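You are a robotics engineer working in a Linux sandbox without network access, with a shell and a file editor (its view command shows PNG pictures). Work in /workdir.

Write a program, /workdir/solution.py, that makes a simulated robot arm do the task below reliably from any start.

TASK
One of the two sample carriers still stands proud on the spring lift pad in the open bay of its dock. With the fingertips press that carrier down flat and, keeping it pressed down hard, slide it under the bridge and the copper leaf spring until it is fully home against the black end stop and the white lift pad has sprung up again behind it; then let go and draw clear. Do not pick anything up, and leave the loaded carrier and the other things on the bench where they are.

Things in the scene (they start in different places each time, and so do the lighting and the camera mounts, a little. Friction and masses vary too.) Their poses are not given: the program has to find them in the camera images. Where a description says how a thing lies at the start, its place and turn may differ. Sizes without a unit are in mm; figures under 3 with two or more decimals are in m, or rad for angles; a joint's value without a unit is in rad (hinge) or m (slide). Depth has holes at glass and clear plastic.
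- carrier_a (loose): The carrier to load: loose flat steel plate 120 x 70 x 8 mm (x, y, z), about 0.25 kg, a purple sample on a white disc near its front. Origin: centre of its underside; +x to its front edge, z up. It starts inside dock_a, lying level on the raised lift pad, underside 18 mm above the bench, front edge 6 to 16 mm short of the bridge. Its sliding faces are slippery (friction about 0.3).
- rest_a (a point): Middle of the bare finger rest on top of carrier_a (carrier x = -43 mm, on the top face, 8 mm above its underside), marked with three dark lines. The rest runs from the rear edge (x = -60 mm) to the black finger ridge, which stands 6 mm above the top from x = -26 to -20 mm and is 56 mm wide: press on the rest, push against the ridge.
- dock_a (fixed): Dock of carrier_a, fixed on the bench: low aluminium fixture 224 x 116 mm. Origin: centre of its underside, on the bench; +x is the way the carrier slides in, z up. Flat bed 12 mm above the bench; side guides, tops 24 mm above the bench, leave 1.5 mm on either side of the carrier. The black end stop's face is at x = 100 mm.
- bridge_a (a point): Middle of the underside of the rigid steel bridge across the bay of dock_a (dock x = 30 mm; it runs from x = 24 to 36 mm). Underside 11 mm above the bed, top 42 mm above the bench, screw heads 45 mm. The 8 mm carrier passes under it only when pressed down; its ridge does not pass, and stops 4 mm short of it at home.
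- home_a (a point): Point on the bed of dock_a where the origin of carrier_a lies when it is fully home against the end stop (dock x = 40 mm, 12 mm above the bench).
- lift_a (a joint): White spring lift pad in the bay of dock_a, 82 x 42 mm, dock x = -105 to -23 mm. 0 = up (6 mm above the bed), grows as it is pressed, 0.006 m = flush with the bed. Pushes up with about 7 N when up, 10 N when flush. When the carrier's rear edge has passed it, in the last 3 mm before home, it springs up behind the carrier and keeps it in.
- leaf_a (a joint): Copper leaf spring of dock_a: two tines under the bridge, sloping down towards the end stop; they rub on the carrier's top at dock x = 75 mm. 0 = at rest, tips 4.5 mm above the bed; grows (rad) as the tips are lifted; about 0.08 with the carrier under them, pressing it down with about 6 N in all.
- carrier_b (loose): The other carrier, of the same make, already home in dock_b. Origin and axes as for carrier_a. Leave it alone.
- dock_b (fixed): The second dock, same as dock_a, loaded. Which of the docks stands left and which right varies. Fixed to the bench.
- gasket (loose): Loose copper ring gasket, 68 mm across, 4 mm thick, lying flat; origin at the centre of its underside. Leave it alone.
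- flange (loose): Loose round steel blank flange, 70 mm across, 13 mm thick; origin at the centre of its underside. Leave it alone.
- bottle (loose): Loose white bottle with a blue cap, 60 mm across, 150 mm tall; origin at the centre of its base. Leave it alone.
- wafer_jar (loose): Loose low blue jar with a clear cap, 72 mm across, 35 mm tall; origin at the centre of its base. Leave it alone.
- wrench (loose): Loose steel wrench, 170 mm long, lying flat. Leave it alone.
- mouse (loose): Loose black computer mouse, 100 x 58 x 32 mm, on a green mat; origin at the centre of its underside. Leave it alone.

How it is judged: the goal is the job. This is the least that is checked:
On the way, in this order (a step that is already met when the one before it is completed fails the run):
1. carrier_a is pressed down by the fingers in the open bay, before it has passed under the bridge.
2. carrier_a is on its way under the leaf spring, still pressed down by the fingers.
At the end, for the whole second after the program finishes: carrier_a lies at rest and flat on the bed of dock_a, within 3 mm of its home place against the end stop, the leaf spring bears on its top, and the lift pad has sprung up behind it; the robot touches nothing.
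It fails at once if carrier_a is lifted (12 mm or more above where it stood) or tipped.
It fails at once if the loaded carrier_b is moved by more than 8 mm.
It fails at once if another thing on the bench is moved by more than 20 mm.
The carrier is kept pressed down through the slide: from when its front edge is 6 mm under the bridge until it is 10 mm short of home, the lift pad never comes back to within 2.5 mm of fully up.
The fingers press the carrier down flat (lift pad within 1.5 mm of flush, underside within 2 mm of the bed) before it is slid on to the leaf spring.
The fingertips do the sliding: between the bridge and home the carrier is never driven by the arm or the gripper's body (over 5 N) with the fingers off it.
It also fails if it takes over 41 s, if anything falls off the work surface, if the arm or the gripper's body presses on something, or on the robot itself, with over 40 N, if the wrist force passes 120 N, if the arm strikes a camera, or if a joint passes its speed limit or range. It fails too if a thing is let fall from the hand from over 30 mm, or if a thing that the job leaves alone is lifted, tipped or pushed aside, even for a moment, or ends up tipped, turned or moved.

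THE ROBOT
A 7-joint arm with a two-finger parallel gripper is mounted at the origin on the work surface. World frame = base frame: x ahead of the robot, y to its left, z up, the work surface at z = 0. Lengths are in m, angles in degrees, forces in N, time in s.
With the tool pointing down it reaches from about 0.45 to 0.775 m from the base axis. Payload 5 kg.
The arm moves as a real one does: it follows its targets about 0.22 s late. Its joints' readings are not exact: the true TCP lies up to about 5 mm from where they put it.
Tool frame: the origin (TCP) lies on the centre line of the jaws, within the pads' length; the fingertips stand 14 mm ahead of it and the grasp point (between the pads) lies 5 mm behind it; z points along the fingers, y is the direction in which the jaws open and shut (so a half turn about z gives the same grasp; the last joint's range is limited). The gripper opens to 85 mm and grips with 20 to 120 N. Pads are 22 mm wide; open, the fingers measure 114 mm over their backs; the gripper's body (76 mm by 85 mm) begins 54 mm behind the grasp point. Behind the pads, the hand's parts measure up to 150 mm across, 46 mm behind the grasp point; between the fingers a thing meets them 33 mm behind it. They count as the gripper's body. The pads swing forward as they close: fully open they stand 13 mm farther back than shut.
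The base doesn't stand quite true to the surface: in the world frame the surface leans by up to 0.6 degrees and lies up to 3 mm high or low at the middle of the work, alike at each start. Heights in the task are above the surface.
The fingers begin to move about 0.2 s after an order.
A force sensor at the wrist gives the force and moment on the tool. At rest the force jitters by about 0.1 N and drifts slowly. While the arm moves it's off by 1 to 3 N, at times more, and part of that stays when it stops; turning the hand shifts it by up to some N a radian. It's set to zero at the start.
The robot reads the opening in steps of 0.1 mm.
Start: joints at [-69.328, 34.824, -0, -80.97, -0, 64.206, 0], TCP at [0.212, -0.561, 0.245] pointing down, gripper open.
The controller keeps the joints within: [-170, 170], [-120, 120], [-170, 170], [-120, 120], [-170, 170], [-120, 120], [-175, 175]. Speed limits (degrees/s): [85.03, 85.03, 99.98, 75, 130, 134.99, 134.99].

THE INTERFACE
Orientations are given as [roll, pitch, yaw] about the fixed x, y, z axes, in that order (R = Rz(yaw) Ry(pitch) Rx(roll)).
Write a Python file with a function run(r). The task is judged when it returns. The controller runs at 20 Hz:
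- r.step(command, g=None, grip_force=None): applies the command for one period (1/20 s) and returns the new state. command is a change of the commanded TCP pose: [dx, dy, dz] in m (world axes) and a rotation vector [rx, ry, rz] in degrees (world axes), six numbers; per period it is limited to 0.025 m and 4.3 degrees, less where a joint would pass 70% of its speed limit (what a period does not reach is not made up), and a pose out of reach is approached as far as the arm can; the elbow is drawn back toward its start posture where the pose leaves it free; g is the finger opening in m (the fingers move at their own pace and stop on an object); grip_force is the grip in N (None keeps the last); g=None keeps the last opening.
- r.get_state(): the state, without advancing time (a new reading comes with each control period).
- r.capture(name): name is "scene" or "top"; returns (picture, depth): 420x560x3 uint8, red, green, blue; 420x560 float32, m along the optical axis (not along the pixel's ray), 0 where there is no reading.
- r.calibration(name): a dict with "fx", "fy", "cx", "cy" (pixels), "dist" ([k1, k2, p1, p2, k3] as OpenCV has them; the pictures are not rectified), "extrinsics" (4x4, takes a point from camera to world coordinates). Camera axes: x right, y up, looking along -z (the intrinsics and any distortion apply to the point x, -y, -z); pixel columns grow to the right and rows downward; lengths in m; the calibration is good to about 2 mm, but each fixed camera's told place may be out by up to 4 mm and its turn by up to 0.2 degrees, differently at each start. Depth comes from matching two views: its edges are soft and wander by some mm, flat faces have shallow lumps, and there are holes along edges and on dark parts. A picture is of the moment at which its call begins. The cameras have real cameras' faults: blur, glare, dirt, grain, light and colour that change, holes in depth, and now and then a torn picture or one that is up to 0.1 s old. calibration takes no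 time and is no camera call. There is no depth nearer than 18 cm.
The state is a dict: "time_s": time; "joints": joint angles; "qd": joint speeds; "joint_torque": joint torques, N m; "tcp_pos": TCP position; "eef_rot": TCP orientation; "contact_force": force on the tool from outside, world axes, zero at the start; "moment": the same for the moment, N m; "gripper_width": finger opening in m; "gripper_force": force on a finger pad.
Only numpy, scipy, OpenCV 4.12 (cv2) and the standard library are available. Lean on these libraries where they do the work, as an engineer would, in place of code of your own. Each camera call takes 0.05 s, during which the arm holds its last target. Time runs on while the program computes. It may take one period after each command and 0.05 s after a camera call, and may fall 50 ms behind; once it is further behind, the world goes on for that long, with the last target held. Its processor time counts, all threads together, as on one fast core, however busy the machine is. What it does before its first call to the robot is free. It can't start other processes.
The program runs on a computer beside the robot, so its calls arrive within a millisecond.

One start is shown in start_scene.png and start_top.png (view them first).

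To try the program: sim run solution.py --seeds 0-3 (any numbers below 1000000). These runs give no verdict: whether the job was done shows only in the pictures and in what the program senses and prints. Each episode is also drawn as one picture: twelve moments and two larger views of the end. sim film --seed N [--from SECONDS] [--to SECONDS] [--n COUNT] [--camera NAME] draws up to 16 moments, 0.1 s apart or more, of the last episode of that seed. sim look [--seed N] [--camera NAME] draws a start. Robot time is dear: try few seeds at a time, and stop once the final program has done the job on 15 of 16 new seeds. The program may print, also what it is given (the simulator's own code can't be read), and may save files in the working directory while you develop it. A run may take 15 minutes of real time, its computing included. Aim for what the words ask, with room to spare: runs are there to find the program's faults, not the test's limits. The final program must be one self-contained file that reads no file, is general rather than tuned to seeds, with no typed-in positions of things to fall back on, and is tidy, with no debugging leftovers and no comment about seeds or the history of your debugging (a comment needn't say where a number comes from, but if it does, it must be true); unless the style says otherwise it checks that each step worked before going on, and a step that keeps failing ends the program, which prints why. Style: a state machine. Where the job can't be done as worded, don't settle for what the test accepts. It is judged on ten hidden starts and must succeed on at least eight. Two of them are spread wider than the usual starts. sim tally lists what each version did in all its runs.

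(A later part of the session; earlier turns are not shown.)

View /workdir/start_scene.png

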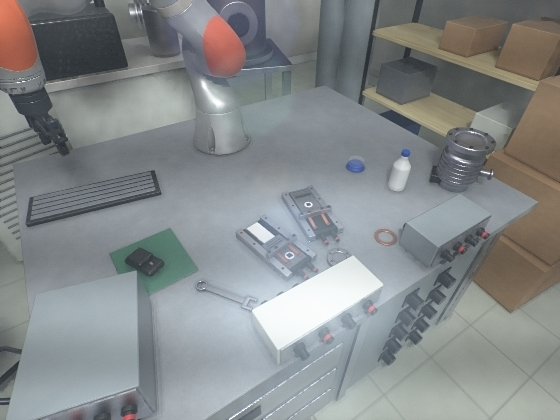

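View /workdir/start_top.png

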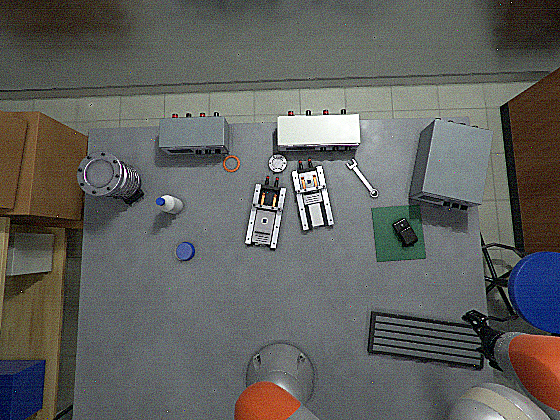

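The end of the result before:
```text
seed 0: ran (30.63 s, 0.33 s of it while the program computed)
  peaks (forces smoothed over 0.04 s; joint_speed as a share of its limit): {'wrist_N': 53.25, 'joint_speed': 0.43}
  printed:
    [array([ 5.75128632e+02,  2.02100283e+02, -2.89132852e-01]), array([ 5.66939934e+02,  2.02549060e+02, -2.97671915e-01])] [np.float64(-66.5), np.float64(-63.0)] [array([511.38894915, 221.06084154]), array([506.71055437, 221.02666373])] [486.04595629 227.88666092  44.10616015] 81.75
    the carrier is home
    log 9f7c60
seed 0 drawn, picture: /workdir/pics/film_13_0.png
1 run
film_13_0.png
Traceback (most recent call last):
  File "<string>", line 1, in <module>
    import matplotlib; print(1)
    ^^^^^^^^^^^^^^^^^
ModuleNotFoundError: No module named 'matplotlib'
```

View /workdir/pics/film_13_0.png

```bash
cd /workdir; cat > show.py <<'E'
import pickle,sys,numpy as np
np.set_printoptions(precision=1,suppress=True,linewidth=200,floatmode='fixed')
D=pickle.load(open(f'logs/{sys.argv[1]}.pkl','rb'));A=D['axes'];o=D['landing']
for nm,s,t in D['log'][::int(sys.argv[2])]:
    if nm=='approach' and s['tcp_pos'][2]>.07: continue
    print(f"{s['time_s']:.2f} {nm:8}",(s['tcp_pos']*1000-o)@A,(t-o)@A,'F',s['contact_force']@A,'M',np.array2string(s['moment']@A,precision=2),round(s['gripper_width']*1000,1),round(s['gripper_force']),s['eef_rot'])
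E
python3 show.py 9f7c60 3
```

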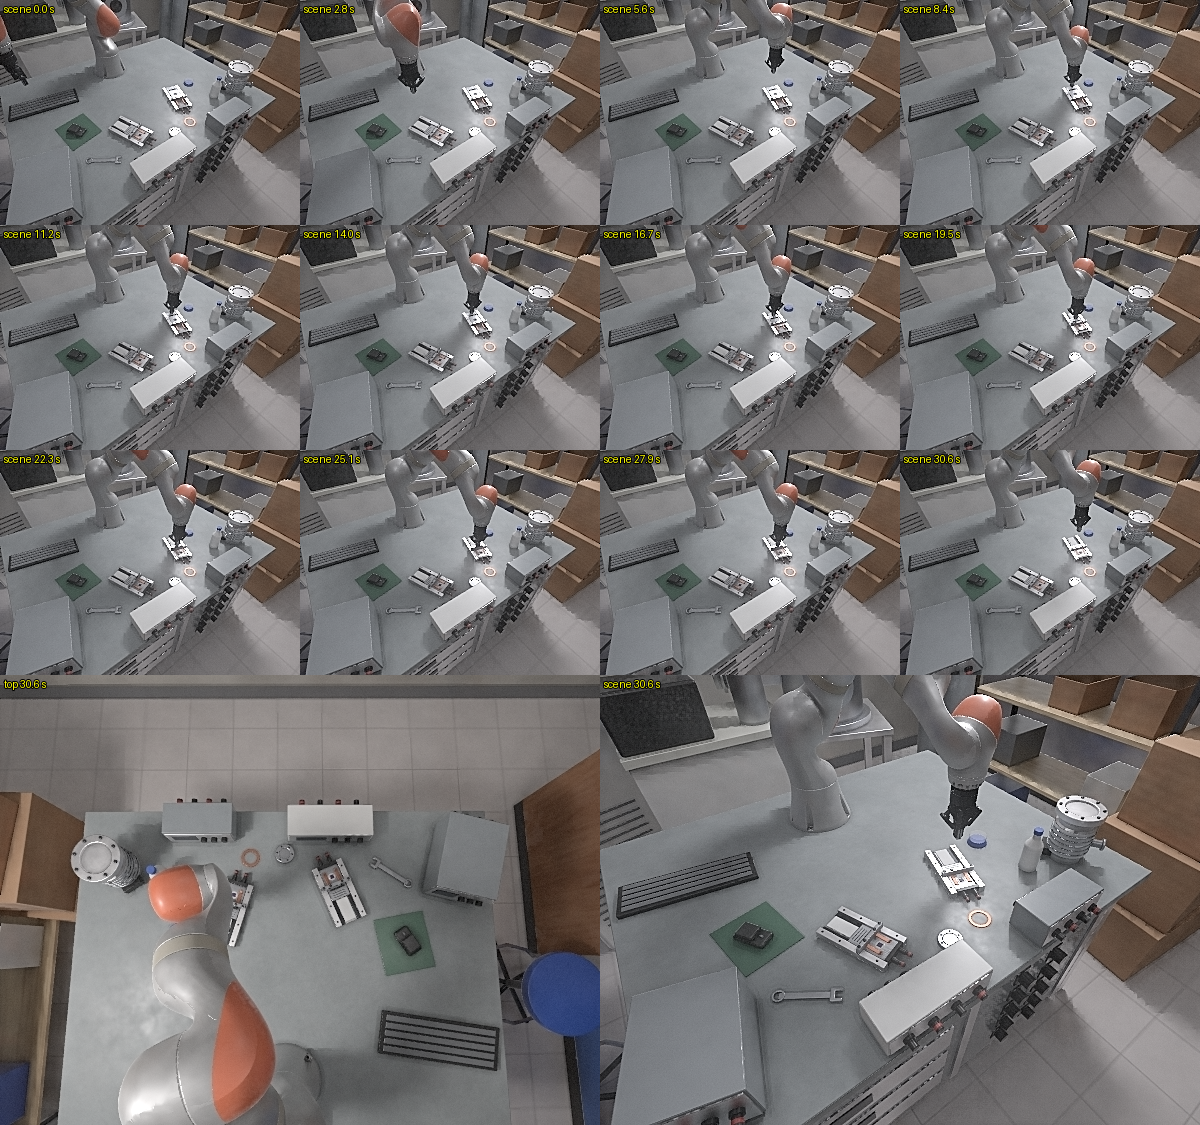

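```text
6.28 approach [-0.1  0.0 18.8] [ 0.0  0.0 16.0] F [-1.4 -0.6 -0.7] M [-0.01  0.03  0.01] 0.0 0 [180.0   0.0 -16.6]
6.43 approach [-0.0  0.0 16.7] [ 0.0  0.0 16.0] F [-1.1 -0.5 -0.1] M [-0.01  0.04  0.01] 0.0 0 [180.0   0.0 -16.6]
6.58 approach [-0.0  0.0 16.2] [ 0.0  0.0 16.0] F [-1.0 -0.4  0.1] M [-0.00  0.03  0.00] 0.0 0 [180.0   0.0 -16.6]
6.73 approach [-0.0  0.0 16.0] [-0.0  0.0 16.1] F [-0.9 -0.4  0.2] M [-0.01  0.03  0.01] 0.0 0 [-180.0   -0.0  -16.6]
6.88 approach [-0.0  0.0 16.0] [-0.0  0.0 16.1] F [-1.2 -0.4 -0.1] M [0.00 0.04 0.01] 0.0 0 [-180.0   -0.0  -16.6]
7.03 feel     [-0.0  0.0 16.0] [-0.0  0.0 15.7] F [-0.9 -0.6  0.1] M [-0.00  0.03  0.01] 0.0 0 [-180.0   -0.0  -16.6]
7.18 feel     [-0.0  0.0 15.4] [-0.0  0.0 14.5] F [-1.3 -0.2  0.2] M [0.00 0.03 0.01] 0.0 0 [-180.0   -0.0  -16.6]
7.33 feel     [-0.0  0.0 14.4] [-0.0  0.0 13.3] F [-1.0 -0.5 -0.2] M [-0.01  0.03  0.00] 0.0 0 [-180.0   -0.0  -16.6]
7.48 feel     [-0.0  0.0 13.3] [-0.0  0.0 12.1] F [-0.7 -0.4 -0.2] M [-0.01  0.03  0.01] 0.0 0 [-180.0   -0.0  -16.6]
7.63 feel     [-0.0  0.0 12.1] [-0.0  0.0 10.9] F [-0.8 -0.3 -0.1] M [-0.01  0.03  0.01] 0.0 0 [-180.0   -0.0  -16.6]
7.78 feel     [-0.0  0.0 10.9] [-0.0  0.0  9.7] F [-0.8 -0.0 -0.4] M [0.01 0.03 0.01] 0.0 0 [-180.0   -0.0  -16.6]
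7.93 feel     [-0.0  0.0  9.7] [-0.0  0.0  8.5] F [-0.8 -0.0 -0.1] M [-0.00  0.02  0.00] 0.0 0 [-180.0   -0.0  -16.6]
8.08 feel     [-0.0  0.0  8.5] [-0.0  0.0  7.3] F [-0.7 -0.2 -0.1] M [-0.00  0.03  0.01] 0.0 0 [-180.0   -0.0  -16.6]
8.23 feel     [-0.0  0.0  7.3] [-0.0  0.0  6.1] F [-0.9 -0.4  0.2] M [-0.01  0.04  0.00] 0.0 0 [-180.0   -0.0  -16.6]
8.38 feel     [-0.0  0.0  6.1] [-0.0  0.0  4.9] F [-1.2 -0.6  0.2] M [-0.01  0.04  0.02] 0.0 0 [-180.0   -0.0  -16.6]
8.53 feel     [-0.0  0.0  4.9] [-0.0  0.0  3.7] F [-1.0 -0.3 -0.0] M [-0.01  0.03  0.00] 0.0 0 [-180.0   -0.0  -16.6]
8.68 feel     [-0.0  0.0  3.7] [-0.0  0.0  2.5] F [-1.1 -0.6 -0.2] M [-0.00  0.04  0.01] 0.0 0 [-180.0   -0.0  -16.6]
8.83 feel     [-0.0  0.0  2.5] [-0.0  0.0  1.3] F [-1.1 -0.5 -0.1] M [-0.01  0.04  0.01] 0.0 0 [-180.0   -0.0  -16.6]
8.98 feel     [-0.0  0.0  1.3] [-0.0  0.0  0.1] F [-1.2 -0.8  0.2] M [-0.02  0.04  0.01] 0.0 0 [-180.0   -0.0  -16.6]
9.13 feel     [-0.0  0.0  0.1] [-0.0  0.0 -1.1] F [-1.1 -0.7  0.1] M [-0.01  0.04  0.01] 0.0 0 [-180.0   -0.0  -16.6]
9.28 feel     [-0.0  0.0 -1.1] [-0.0  0.0 -2.3] F [-1.0 -0.6  0.3] M [-0.01  0.04  0.01] 0.0 0 [-180.0   -0.0  -16.6]
9.43 feel     [-0.0  0.0 -2.3] [-0.0  0.0 -3.5] F [-2.1 -0.9  5.6] M [-0.09  0.29  0.01] 0.0 3 [-180.0   -0.0  -16.6]
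9.58 press    [-0.0  0.1 -3.3] [-0.0  0.0 -4.3] F [-2.2 -1.4  5.6] M [-0.18  0.31  0.01] 0.0 3 [-180.0    0.0  -16.6]
9.73 press    [-0.0  0.1 -4.1] [-0.0  0.0 -4.8] F [-2.4 -1.5  5.9] M [-0.18  0.33  0.01] 0.0 3 [-180.0    0.0  -16.6]
9.88 press    [-0.0  0.1 -4.7] [-0.0 -0.0 -5.3] F [-2.4 -1.6  6.2] M [-0.17  0.36  0.00] 0.0 3 [-180.0    0.0  -16.6]
10.03 press    [-0.0  0.0 -5.2] [-0.0 -0.0 -5.8] F [-2.6 -1.3  6.5] M [-0.14  0.39  0.01] 0.0 3 [-180.0    0.0  -16.6]
10.18 press    [-0.0  0.0 -5.7] [-0.0 -0.0 -6.3] F [-2.6 -1.1  6.9] M [-0.12  0.40  0.00] 0.0 3 [-180.0    0.0  -16.6]
10.33 press    [-0.0  0.0 -6.1] [-0.0 -0.1 -6.7] F [-2.6 -1.1  7.0] M [-0.11  0.42  0.00] 0.0 4 [-180.0    0.0  -16.6]
10.48 press    [-0.0  0.0 -6.6] [-0.0 -0.1 -7.2] F [-2.7 -0.9  7.4] M [-0.08  0.44  0.00] 0.0 4 [-180.0    0.0  -16.6]
10.63 press    [-0.0  0.0 -7.1] [-0.0 -0.1 -7.7] F [-2.8 -1.0  7.8] M [-0.08  0.46  0.01] 0.0 4 [-180.0   -0.0  -16.6]
10.78 press    [-0.0  0.0 -7.5] [-0.0 -0.1 -8.1] F [-3.1 -1.1  8.0] M [-0.07  0.48 -0.00] 0.0 4 [-180.0   -0.0  -16.6]
10.93 press    [-0.0  0.0 -8.0] [-0.0 -0.1 -8.6] F [-3.0 -0.8  7.9] M [-0.06  0.50  0.01] 0.0 4 [-180.0   -0.0  -16.6]
11.08 press    [-0.0  0.0 -8.4] [-0.0 -0.1 -9.0] F [-4.7 -2.3 18.0] M [-0.38  0.88  0.00] 0.0 9 [-180.0    0.0  -16.6]
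11.23 press    [-0.0  0.1 -8.5] [-0.0 -0.1 -9.3] F [-7.7 -4.3 32.1] M [-0.90  1.51  0.00] 0.0 16 [-180.0    0.0  -16.6]
11.38 press    [ 0.0  0.1 -8.5] [-0.0 -0.2 -9.2] F [-9.1 -5.2 37.3] M [-1.05  1.78  0.00] 0.0 19 [-180.0    0.0  -16.6]
11.53 press    [ 0.0  0.1 -8.5] [-0.0 -0.3 -9.0] F [-8.7 -4.4 34.4] M [-0.85  1.69  0.00] 0.0 17 [-180.0    0.0  -16.6]
11.68 press    [-0.0  0.0 -8.4] [-0.0 -0.3 -8.8] F [-7.8 -2.9 28.9] M [-0.58  1.52 -0.00] 0.0 14 [-180.0    0.0  -16.6]
11.83 press    [-0.0 -0.0 -8.4] [-0.0 -0.4 -8.8] F [-7.1 -1.9 24.8] M [-0.33  1.36 -0.00] 0.0 12 [-180.0    0.0  -16.6]
11.98 press    [-0.0 -0.0 -8.4] [-0.0 -0.4 -8.9] F [-6.8 -1.4 24.6] M [-0.23  1.34  0.00] 0.0 12 [-180.0   -0.0  -16.6]
12.13 press    [-0.0 -0.0 -8.4] [-0.0 -0.4 -9.0] F [-7.2 -1.4 26.1] M [-0.22  1.38  0.00] 0.0 13 [-180.0   -0.0  -16.6]
12.28 press    [-0.0 -0.0 -8.4] [-0.0 -0.4 -9.0] F [-7.5 -1.6 28.2] M [-0.25  1.48  0.00] 0.0 14 [-180.0   -0.0  -16.6]
12.43 press    [-0.0 -0.0 -8.5] [-0.0 -0.4 -9.0] F [-7.9 -1.5 29.2] M [-0.26  1.53 -0.00] 0.0 15 [-180.0   -0.0  -16.6]
12.58 press    [-0.0 -0.0 -8.5] [-0.0 -0.4 -9.0] F [-7.7 -1.3 28.9] M [-0.23  1.53 -0.00] 0.0 15 [-180.0   -0.0  -16.6]
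12.73 press    [-0.0 -0.0 -8.5] [-0.0 -0.5 -9.0] F [-7.8 -1.1 28.1] M [-0.18  1.51 -0.00] 0.0 14 [-180.0   -0.0  -16.5]
12.88 press    [-0.0 -0.0 -8.4] [-0.0 -0.5 -9.0] F [-7.5 -0.9 27.8] M [-0.14  1.48 -0.00] 0.0 14 [-180.0   -0.0  -16.5]
13.03 press    [-0.0 -0.0 -8.4] [-0.0 -0.5 -9.0] F [-7.5 -0.8 27.5] M [-0.10  1.49  0.00] 0.0 14 [-180.0   -0.0  -16.5]
13.18 press    [-0.0 -0.0 -8.4] [-0.0 -0.5 -9.0] F [-7.6 -0.7 27.6] M [-0.09  1.48 -0.00] 0.0 14 [-180.0   -0.0  -16.5]
13.33 press    [-0.0 -0.0 -8.5] [-0.0 -0.5 -9.0] F [-7.7 -0.7 27.9] M [-0.09  1.50  0.00] 0.0 14 [-180.0   -0.0  -16.5]
13.48 press    [-0.0 -0.0 -8.5] [-0.0 -0.5 -9.0] F [-7.8 -0.7 28.3] M [-0.09  1.51 -0.00] 0.0 14 [-180.0   -0.0  -16.5]
13.63 press    [-0.0 -0.0 -8.5] [-0.0 -0.5 -9.0] F [-7.7 -0.7 28.3] M [-0.08  1.52  0.00] 0.0 14 [-180.0   -0.0  -16.5]
13.78 press    [-0.0 -0.0 -8.5] [-0.0 -0.5 -9.0] F [-7.7 -0.5 28.1] M [-0.06  1.51 -0.00] 0.0 14 [-180.0   -0.0  -16.5]
13.93 press    [-0.0 -0.0 -8.5] [-0.0 -0.5 -9.0] F [-7.7 -0.4 28.2] M [-0.06  1.51  0.00] 0.0 14 [-180.0   -0.0  -16.5]
14.08 slide    [ 0.1 -0.1 -8.5] [ 1.2 -0.5 -9.0] F [-10.9  -0.9  30.5] M [-0.12  2.20 -0.00] 0.0 15 [-180.0    0.0  -16.6]
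14.23 slide    [ 1.1 -0.1 -8.5] [ 3.0 -0.5 -9.0] F [-11.2  -0.6  30.0] M [-0.04  2.24 -0.02] 0.0 15 [-180.0    0.0  -16.5]
14.38 slide    [ 2.7 -0.1 -8.5] [ 4.8 -0.5 -8.9] F [-10.4  -0.6  27.9] M [ 0.01  2.10 -0.01] 0.0 14 [-180.0    0.0  -16.5]
14.53 slide    [ 4.5 -0.1 -8.4] [ 6.6 -0.5 -8.9] F [-9.9 -0.3 27.2] M [ 0.00  2.03 -0.02] 0.0 13 [-180.0    0.0  -16.5]
14.68 slide    [ 6.3 -0.1 -8.4] [ 8.4 -0.5 -8.9] F [-10.2  -0.3  26.7] M [ 0.00  2.03 -0.01] 0.0 13 [-180.0    0.0  -16.5]
14.83 slide    [ 8.0 -0.1 -8.5] [10.2 -0.5 -9.0] F [-10.5  -0.6  27.3] M [-0.02  2.07 -0.02] 0.0 14 [-180.0    0.0  -16.5]
14.98 slide    [ 9.8 -0.1 -8.5] [12.0 -0.5 -9.0] F [-10.6  -0.4  27.8] M [-0.02  2.10 -0.02] 0.0 14 [-180.0    0.0  -16.5]
15.13 slide    [11.6 -0.1 -8.5] [13.8 -0.5 -9.0] F [-10.9  -0.5  28.4] M [-0.02  2.13 -0.01] 0.0 14 [-180.0    0.0  -16.5]
15.28 slide    [13.4 -0.1 -8.5] [15.6 -0.5 -9.0] F [-10.4  -0.4  28.1] M [-0.01  2.10 -0.02] 0.0 14 [-180.0    0.0  -16.5]
15.43 slide    [15.3 -0.1 -8.5] [17.4 -0.5 -9.0] F [-10.3  -0.6  27.6] M [-0.02  2.09 -0.02] 0.0 14 [-180.0    0.0  -16.5]
15.58 slide    [17.1 -0.1 -8.5] [19.2 -0.5 -9.0] F [-10.1  -0.8  27.5] M [-0.02  2.08 -0.02] 0.0 14 [-180.0    0.0  -16.5]
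15.73 slide    [18.9 -0.1 -8.5] [21.0 -0.5 -9.0] F [-9.8 -0.1 27.7] M [-0.01  2.07 -0.02] 0.0 14 [-180.0    0.0  -16.5]
15.88 slide    [20.7 -0.1 -8.5] [22.8 -0.5 -9.0] F [-10.3  -0.3  27.7] M [-0.02  2.10 -0.02] 0.0 14 [-180.0    0.0  -16.5]
16.03 slide    [22.5 -0.1 -8.5] [24.6 -0.5 -9.0] F [-10.2  -0.3  28.0] M [-0.01  2.09 -0.02] 0.0 14 [-180.0    0.0  -16.5]
16.18 slide    [24.3 -0.1 -8.5] [26.4 -0.5 -9.0] F [-10.4  -0.5  27.8] M [-0.01  2.09 -0.01] 0.0 14 [-180.0    0.0  -16.5]
16.33 slide    [26.1 -0.1 -8.5] [28.2 -0.5 -9.0] F [-10.6  -0.5  28.1] M [-0.01  2.10 -0.01] 0.0 14 [-180.0    0.0  -16.5]
16.48 slide    [27.9 -0.1 -8.5] [30.0 -0.5 -9.0] F [-10.1  -0.4  27.5] M [-0.02  2.09 -0.01] 0.0 14 [-180.0    0.0  -16.5]
16.63 slide    [29.7 -0.1 -8.5] [31.8 -0.5 -9.1] F [-10.4  -0.3  27.6] M [-0.01  2.08 -0.02] 0.0 14 [-180.0    0.0  -16.5]
16.78 slide    [31.5 -0.1 -8.5] [33.6 -0.5 -9.1] F [-10.5  -0.4  27.4] M [-0.02  2.09 -0.01] 0.0 14 [-180.0    0.0  -16.5]
16.93 slide    [33.3 -0.1 -8.5] [35.4 -0.5 -9.1] F [-9.9 -0.7 27.8] M [-0.02  2.08 -0.03] 0.0 14 [-180.0    0.0  -16.5]
17.08 slide    [35.1 -0.1 -8.5] [37.2 -0.5 -9.1] F [-10.2  -0.5  28.3] M [-0.02  2.08 -0.01] 0.0 14 [-180.0    0.0  -16.5]
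17.23 slide    [36.9 -0.1 -8.5] [39.0 -0.5 -9.1] F [-10.2  -0.7  27.8] M [-0.01  2.08 -0.02] 0.0 14 [-180.0    0.0  -16.5]
17.38 slide    [38.7 -0.1 -8.5] [40.8 -0.5 -9.1] F [-10.0  -0.8  27.3] M [-0.03  2.06 -0.02] 0.0 14 [-180.0    0.0  -16.5]
17.53 slide    [40.2 -0.1 -8.6] [42.6 -0.6 -9.1] F [-15.9  -0.8  31.2] M [-0.04  3.29 -0.03] 0.0 16 [-180.0    0.1  -16.5]
17.68 slide    [41.8 -0.1 -8.6] [44.4 -0.6 -9.0] F [-16.3  -0.5  30.8] M [-0.01  3.28 -0.03] 0.0 16 [-180.0    0.1  -16.5]
17.83 slide    [43.6 -0.1 -8.5] [46.2 -0.6 -9.0] F [-15.6   0.1  29.1] M [ 0.05  3.17 -0.02] 0.0 15 [-180.0    0.1  -16.5]
17.98 slide    [45.5 -0.1 -8.5] [48.0 -0.6 -9.0] F [-15.1  -0.1  27.8] M [ 0.04  3.06 -0.02] 0.0 14 [-180.0    0.1  -16.5]
18.13 slide    [47.3 -0.1 -8.5] [49.8 -0.5 -9.0] F [-14.7  -0.2  27.2] M [ 0.02  3.02 -0.02] 0.0 14 [-180.0    0.1  -16.5]
18.28 slide    [49.1 -0.1 -8.5] [51.6 -0.5 -9.0] F [-14.3  -0.4  26.8] M [-0.01  3.01 -0.03] 0.0 14 [-180.0    0.1  -16.5]
18.43 slide    [50.9 -0.1 -8.5] [53.4 -0.5 -9.0] F [-14.8  -0.7  27.7] M [-0.02  3.03 -0.03] 0.0 14 [-180.0    0.1  -16.5]
18.58 slide    [52.7 -0.1 -8.6] [55.2 -0.6 -9.0] F [-14.6  -0.5  28.1] M [-0.02  3.03 -0.03] 0.0 14 [-180.0    0.1  -16.5]
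18.73 slide    [54.5 -0.1 -8.6] [57.0 -0.6 -9.0] F [-14.8  -0.4  27.9] M [-0.03  3.03 -0.03] 0.0 14 [-180.0    0.1  -16.5]
18.88 slide    [56.3 -0.1 -8.6] [58.8 -0.6 -9.0] F [-14.2  -0.4  27.7] M [-0.03  2.99 -0.04] 0.0 14 [-180.0    0.1  -16.5]
19.03 slide    [58.0 -0.1 -8.6] [60.6 -0.6 -9.1] F [-16.3  -0.8  29.0] M [-0.06  3.40 -0.04] 0.0 15 [180.0   0.1 -16.5]
19.18 slide    [59.9 -0.1 -8.6] [62.4 -0.6 -9.0] F [-14.1  -0.5  27.2] M [-0.00  2.86 -0.04] 0.0 14 [-180.0    0.1  -16.5]
19.33 slide    [61.7 -0.1 -8.6] [64.2 -0.6 -9.1] F [-14.2  -0.6  26.7] M [-0.02  2.86 -0.04] 0.0 14 [-180.0    0.1  -16.5]
19.48 slide    [63.5 -0.1 -8.6] [66.0 -0.6 -9.1] F [-14.2  -0.4  27.2] M [-0.03  2.88 -0.04] 0.0 14 [-180.0    0.1  -16.5]
19.63 slide    [65.3 -0.1 -8.6] [67.8 -0.6 -9.1] F [-14.1   0.0  28.1] M [-0.02  2.90 -0.04] 0.0 14 [-180.0    0.1  -16.5]
19.78 slide    [67.1 -0.1 -8.6] [69.6 -0.6 -9.1] F [-14.0  -0.3  28.3] M [-0.02  2.92 -0.04] 0.0 14 [-180.0    0.1  -16.5]
19.93 slide    [69.0 -0.1 -8.6] [71.4 -0.6 -9.1] F [-14.2  -0.4  27.9] M [-0.03  2.90 -0.05] 0.0 14 [-180.0    0.1  -16.5]
20.08 slide    [70.8 -0.1 -8.6] [73.2 -0.6 -9.1] F [-14.1  -0.0  27.4] M [ 0.03  2.87 -0.02] -0.0 14 [-180.0    0.1  -16.5]
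20.23 slide    [72.6 -0.1 -8.6] [75.0 -0.6 -9.1] F [-14.1  -0.4  27.3] M [ 0.01  2.89 -0.03] -0.0 14 [-180.0    0.1  -16.5]
20.38 slide    [74.4 -0.1 -8.6] [76.8 -0.6 -9.1] F [-13.9  -0.5  27.6] M [-0.01  2.89 -0.04] -0.0 14 [-180.0    0.1  -16.5]
20.53 slide    [75.9 -0.1 -8.6] [77.4 -0.6 -9.2] F [-13.5  -0.4  27.8] M [-0.00  2.87 -0.04] -0.0 14 [-180.0    0.1  -16.5]
20.68 slide    [76.7 -0.1 -8.6] [78.0 -0.6 -9.2] F [-13.6  -0.4  27.9] M [-0.01  2.87 -0.04] -0.0 14 [-180.0    0.1  -16.5]
20.83 slide    [77.4 -0.1 -8.6] [78.6 -0.6 -9.2] F [-13.9  -0.4  28.4] M [-0.01  2.88 -0.04] -0.0 14 [-180.0    0.1  -16.5]
20.98 slide    [78.0 -0.1 -8.6] [79.2 -0.6 -9.2] F [-14.0  -0.5  28.1] M [-0.01  2.89 -0.04] -0.0 14 [-180.0    0.1  -16.5]
21.13 slide    [78.6 -0.1 -8.6] [79.8 -0.6 -9.2] F [-14.0  -0.3  27.9] M [-0.00  2.89 -0.05] -0.0 14 [-180.0    0.1  -16.5]
21.28 slide    [79.2 -0.1 -8.6] [80.4 -0.6 -9.2] F [-14.1  -0.0  28.2] M [ 0.01  2.88 -0.04] -0.0 14 [-180.0    0.1  -16.5]
21.43 slide    [79.8 -0.1 -8.6] [81.0 -0.6 -9.2] F [-14.1  -0.2  28.0] M [ 0.02  2.90 -0.05] -0.0 14 [-180.0    0.1  -16.5]
21.58 slide    [80.5 -0.1 -8.6] [81.6 -0.6 -9.2] F [-14.2  -0.1  27.7] M [ 0.00  2.89 -0.04] -0.0 14 [-180.0    0.0  -16.5]
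21.73 slide    [81.0 -0.1 -8.6] [82.2 -0.6 -9.2] F [-14.2  -0.2  28.1] M [-0.03  2.92 -0.04] -0.0 14 [-180.0    0.1  -16.5]
21.88 slide    [81.6 -0.1 -8.6] [82.8 -0.6 -9.2] F [-14.2  -0.3  28.7] M [-0.02  2.93 -0.04] -0.0 14 [-180.0    0.1  -16.5]
22.03 slide    [82.2 -0.1 -8.6] [83.4 -0.6 -9.2] F [-14.2  -0.2  28.6] M [-0.02  2.92 -0.04] -0.0 14 [-180.0    0.1  -16.5]
22.18 slide    [82.8 -0.1 -8.6] [84.0 -0.5 -9.2] F [-14.1  -0.2  27.8] M [-0.01  2.91 -0.04] -0.0 14 [-180.0    0.1  -16.5]
22.33 slide    [83.2 -0.1 -8.6] [84.6 -0.5 -9.2] F [-17.5  -0.3  30.4] M [-0.06  3.62 -0.02] -0.0 15 [-180.0    0.1  -16.5]
22.48 slide    [83.8 -0.1 -8.6] [85.2 -0.5 -9.1] F [-14.1  -0.7  27.4] M [-0.05  2.92  0.00] -0.0 14 [-180.0    0.1  -16.5]
22.63 slide    [84.5 -0.1 -8.6] [85.8 -0.5 -9.1] F [-14.1  -0.7  26.6] M [-0.05  2.89  0.00] -0.0 13 [-180.0    0.1  -16.5]
22.78 slide    [85.1 -0.1 -8.6] [86.4 -0.5 -9.1] F [-13.2   0.0  25.8] M [-0.00  2.84  0.01] -0.0 13 [-180.0    0.1  -16.5]
22.93 slide    [85.7 -0.1 -8.6] [87.0 -0.5 -9.1] F [-15.1  -0.4  26.5] M [-0.03  2.82 -0.00] -0.0 13 [-180.0    0.1  -16.5]
23.08 slide    [86.3 -0.1 -8.6] [87.6 -0.5 -9.1] F [-16.7  -0.0  27.2] M [ 0.10  3.52 -0.00] -0.0 14 [-180.0    0.1  -16.5]
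23.23 slide    [87.0 -0.1 -8.6] [88.2 -0.5 -9.1] F [-16.8  -0.4  27.6] M [ 0.08  3.43 -0.00] -0.0 14 [-180.0    0.1  -16.5]
23.38 slide    [87.6 -0.1 -8.6] [88.8 -0.5 -9.1] F [-13.2  -0.1  25.9] M [ 0.04  2.93 -0.00] -0.0 13 [-180.0    0.1  -16.5]
23.53 slide    [88.0 -0.1 -8.6] [89.4 -0.5 -9.2] F [-17.8  -0.2  29.1] M [0.01 3.65 0.00] -0.0 14 [180.0   0.1 -16.5]
23.68 slide    [88.7 -0.1 -8.6] [90.0 -0.5 -9.1] F [-17.4  -0.4  28.8] M [0.00 3.56 0.00] -0.0 14 [-180.0    0.1  -16.5]
23.83 slide    [89.2 -0.1 -8.7] [90.6 -0.5 -9.1] F [-18.5  -0.6  29.5] M [-0.03  3.86  0.00] -0.0 15 [180.0   0.1 -16.5]
23.98 slide    [89.8 -0.1 -8.6] [91.2 -0.5 -9.2] F [-18.2  -0.4  29.0] M [0.00 3.76 0.00] -0.0 14 [180.0   0.1 -16.5]
24.13 slide    [90.3 -0.1 -8.7] [91.8 -0.5 -9.2] F [-14.5  -0.4  27.8] M [-0.17  2.92 -0.01] -0.0 14 [180.0   0.1 -16.5]
24.28 slide    [90.9 -0.1 -8.7] [92.4 -0.5 -9.2] F [-15.3  -0.4  29.0] M [-0.14  3.46 -0.01] -0.0 14 [180.0   0.1 -16.5]
24.43 slide    [91.6 -0.1 -8.6] [93.0 -0.5 -9.2] F [-13.1  -0.2  26.6] M [-0.00  3.10 -0.00] -0.0 13 [-180.0    0.1  -16.5]
24.58 slide    [92.3 -0.1 -8.6] [93.6 -0.6 -9.2] F [-14.3  -0.4  26.6] M [ 0.01  3.04 -0.01] -0.0 13 [-180.0    0.1  -16.5]
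24.73 slide    [92.9 -0.1 -8.6] [94.2 -0.6 -9.2] F [-14.9  -0.9  26.4] M [-0.01  2.79 -0.01] -0.0 13 [-180.0    0.1  -16.5]
24.88 slide    [93.5 -0.1 -8.7] [94.8 -0.6 -9.2] F [-17.6  -0.2  28.9] M [0.02 3.63 0.00] -0.0 14 [-180.0    0.1  -16.5]
25.03 slide    [94.0 -0.1 -8.7] [95.4 -0.6 -9.2] F [-18.1  -0.4  29.3] M [-0.00  3.77 -0.01] -0.0 16 [180.0   0.1 -16.5]
25.18 slide    [94.2 -0.1 -8.7] [96.0 -0.6 -9.1] F [-23.3  -1.0  32.9] M [-0.11  4.87 -0.02] -0.0 19 [180.0   0.1 -16.5]
25.33 slide    [94.4 -0.1 -8.7] [96.6 -0.6 -9.0] F [-28.2  -1.1  35.4] M [-0.16  5.89 -0.03] -0.0 22 [180.0   0.2 -16.5]
25.48 slide    [94.6 -0.1 -8.7] [97.2 -0.6 -8.9] F [-33.1  -0.9  36.6] M [-0.14  6.97 -0.04] -0.0 23 [179.9   0.2 -16.5]
25.63 slide    [94.8 -0.1 -8.6] [97.8 -0.6 -8.7] F [-37.0  -0.8  35.8] M [-0.08  7.79 -0.05] -0.0 25 [179.9   0.3 -16.5]
25.78 slide    [95.0 -0.1 -8.6] [98.4 -0.6 -8.5] F [-40.8  -0.1  34.7] M [ 0.01  8.59 -0.04] -0.0 28 [179.9   0.3 -16.5]
25.93 slide    [95.1 -0.2 -8.6] [98.4 -0.6 -8.4] F [-42.5  -0.2  32.6] M [ 0.07  8.98 -0.06] -0.0 29 [179.9   0.4 -16.5]
26.08 slide    [95.1 -0.2 -8.5] [98.4 -0.6 -8.3] F [-42.4  -0.3  29.5] M [ 0.02  8.91 -0.05] -0.0 27 [179.9   0.4 -16.5]
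26.23 slide    [95.2 -0.3 -8.5] [98.4 -0.6 -8.2] F [-41.7  -0.7  27.4] M [-0.03  8.79 -0.05] -0.0 26 [179.9   0.4 -16.5]
26.38 release  [95.1 -0.3 -8.5] [98.0 -0.6 -8.3] F [-40.7  -0.7  25.8] M [-0.01  8.51 -0.04] -0.0 26 [179.9   0.4 -16.5]
26.53 release  [95.1 -0.3 -8.5] [97.4 -0.6 -8.3] F [-36.2  -0.3  23.3] M [ 0.03  7.60 -0.02] -0.0 24 [179.9   0.4 -16.5]
26.68 release  [94.9 -0.3 -8.5] [96.8 -0.6 -8.4] F [-31.3  -0.4  20.8] M [ 0.02  6.49 -0.00] -0.0 22 [179.9   0.3 -16.5]
26.83 release  [94.8 -0.3 -8.5] [96.2 -0.6 -8.6] F [-26.2  -0.7  20.0] M [-0.02  5.41  0.01] -0.0 21 [179.9   0.2 -16.5]
26.98 release  [94.7 -0.3 -8.6] [95.8 -0.6 -8.8] F [-22.2  -1.3  20.5] M [-0.12  4.54  0.02] -0.0 21 [179.9   0.2 -16.5]
27.13 release  [94.6 -0.3 -8.6] [95.4 -0.6 -8.9] F [-18.9  -1.7  22.3] M [-0.22  3.86  0.02] -0.0 22 [180.0   0.2 -16.5]
27.28 release  [94.5 -0.4 -8.6] [95.1 -0.6 -9.1] F [-16.6  -1.9  24.0] M [-0.32  3.35  0.03] -0.0 22 [180.0   0.1 -16.5]
27.43 release  [94.4 -0.4 -8.5] [95.1 -0.6 -7.6] F [-13.1  -0.6  13.3] M [-0.03  2.65  0.03] -0.0 17 [180.0   0.1 -16.5]
27.58 release  [94.4 -0.8 -7.5] [95.1 -0.6 -3.9] F [-7.2 -0.6 -3.0] M [-0.06  1.39  0.00] -0.0 3 [180.0   0.1 -16.6]
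27.73 release  [94.6 -0.7 -4.0] [95.1 -0.6  0.8] F [-0.9 -0.4 -0.3] M [0.00 0.02 0.01] 0.0 0 [180.0   0.1 -16.6]
27.88 release  [95.1 -0.6  0.4] [95.1 -0.6  4.5] F [-1.2 -0.4 -0.2] M [-0.00  0.05  0.01] 0.0 0 [-180.0   -0.0  -16.6]
28.03 release  [95.1 -0.6  3.8] [95.1 -0.6  5.9] F [-1.1 -0.3  0.5] M [-0.01  0.04  0.01] 0.0 0 [-180.0   -0.0  -16.6]
28.18 release  [94.9 -0.7  6.9] [94.2 -0.6 15.5] F [-1.1 -0.6 -1.3] M [-0.02  0.03  0.00] 0.0 0 [180.0   0.0 -16.6]
28.33 release  [93.8 -0.7 18.6] [91.6 -0.6 40.5] F [-1.0 -0.1 -0.9] M [-0.01  0.02  0.00] 0.0 0 [180.0   0.0 -16.6]
28.48 release  [91.7 -0.5 41.6] [88.6 -0.6 71.4] F [-1.5 -1.0 -0.7] M [-0.01  0.03 -0.00] 0.0 0 [180.0   0.0 -16.6]
28.63 release  [89.1 -0.4 69.3] [86.1 -0.6 96.4] F [-1.0 -0.4  0.2] M [-0.00  0.03  0.01] 0.0 0 [-180.0   -0.0  -16.6]
28.78 release  [86.9 -0.4 91.7] [ 85.1  -0.6 105.9] F [-1.6 -0.9  1.5] M [-0.00  0.04  0.01] 0.0 0 [-180.0   -0.0  -16.6]
28.93 release  [ 85.7  -0.5 102.0] [ 85.1  -0.6 105.9] F [-0.8 -0.4  0.7] M [-0.01  0.03  0.01] 0.0 0 [-180.0   -0.0  -16.6]
29.08 release  [ 85.3  -0.6 104.9] [ 85.1  -0.6 105.9] F [-1.0 -0.5  0.1] M [-0.01  0.03  0.00] 0.0 0 [-180.0   -0.0  -16.6]
29.23 release  [ 85.1  -0.6 105.6] [ 85.1  -0.6 105.9] F [-1.0 -0.7 -0.2] M [-0.02  0.03  0.01] 0.0 0 [-180.0   -0.0  -16.6]
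```

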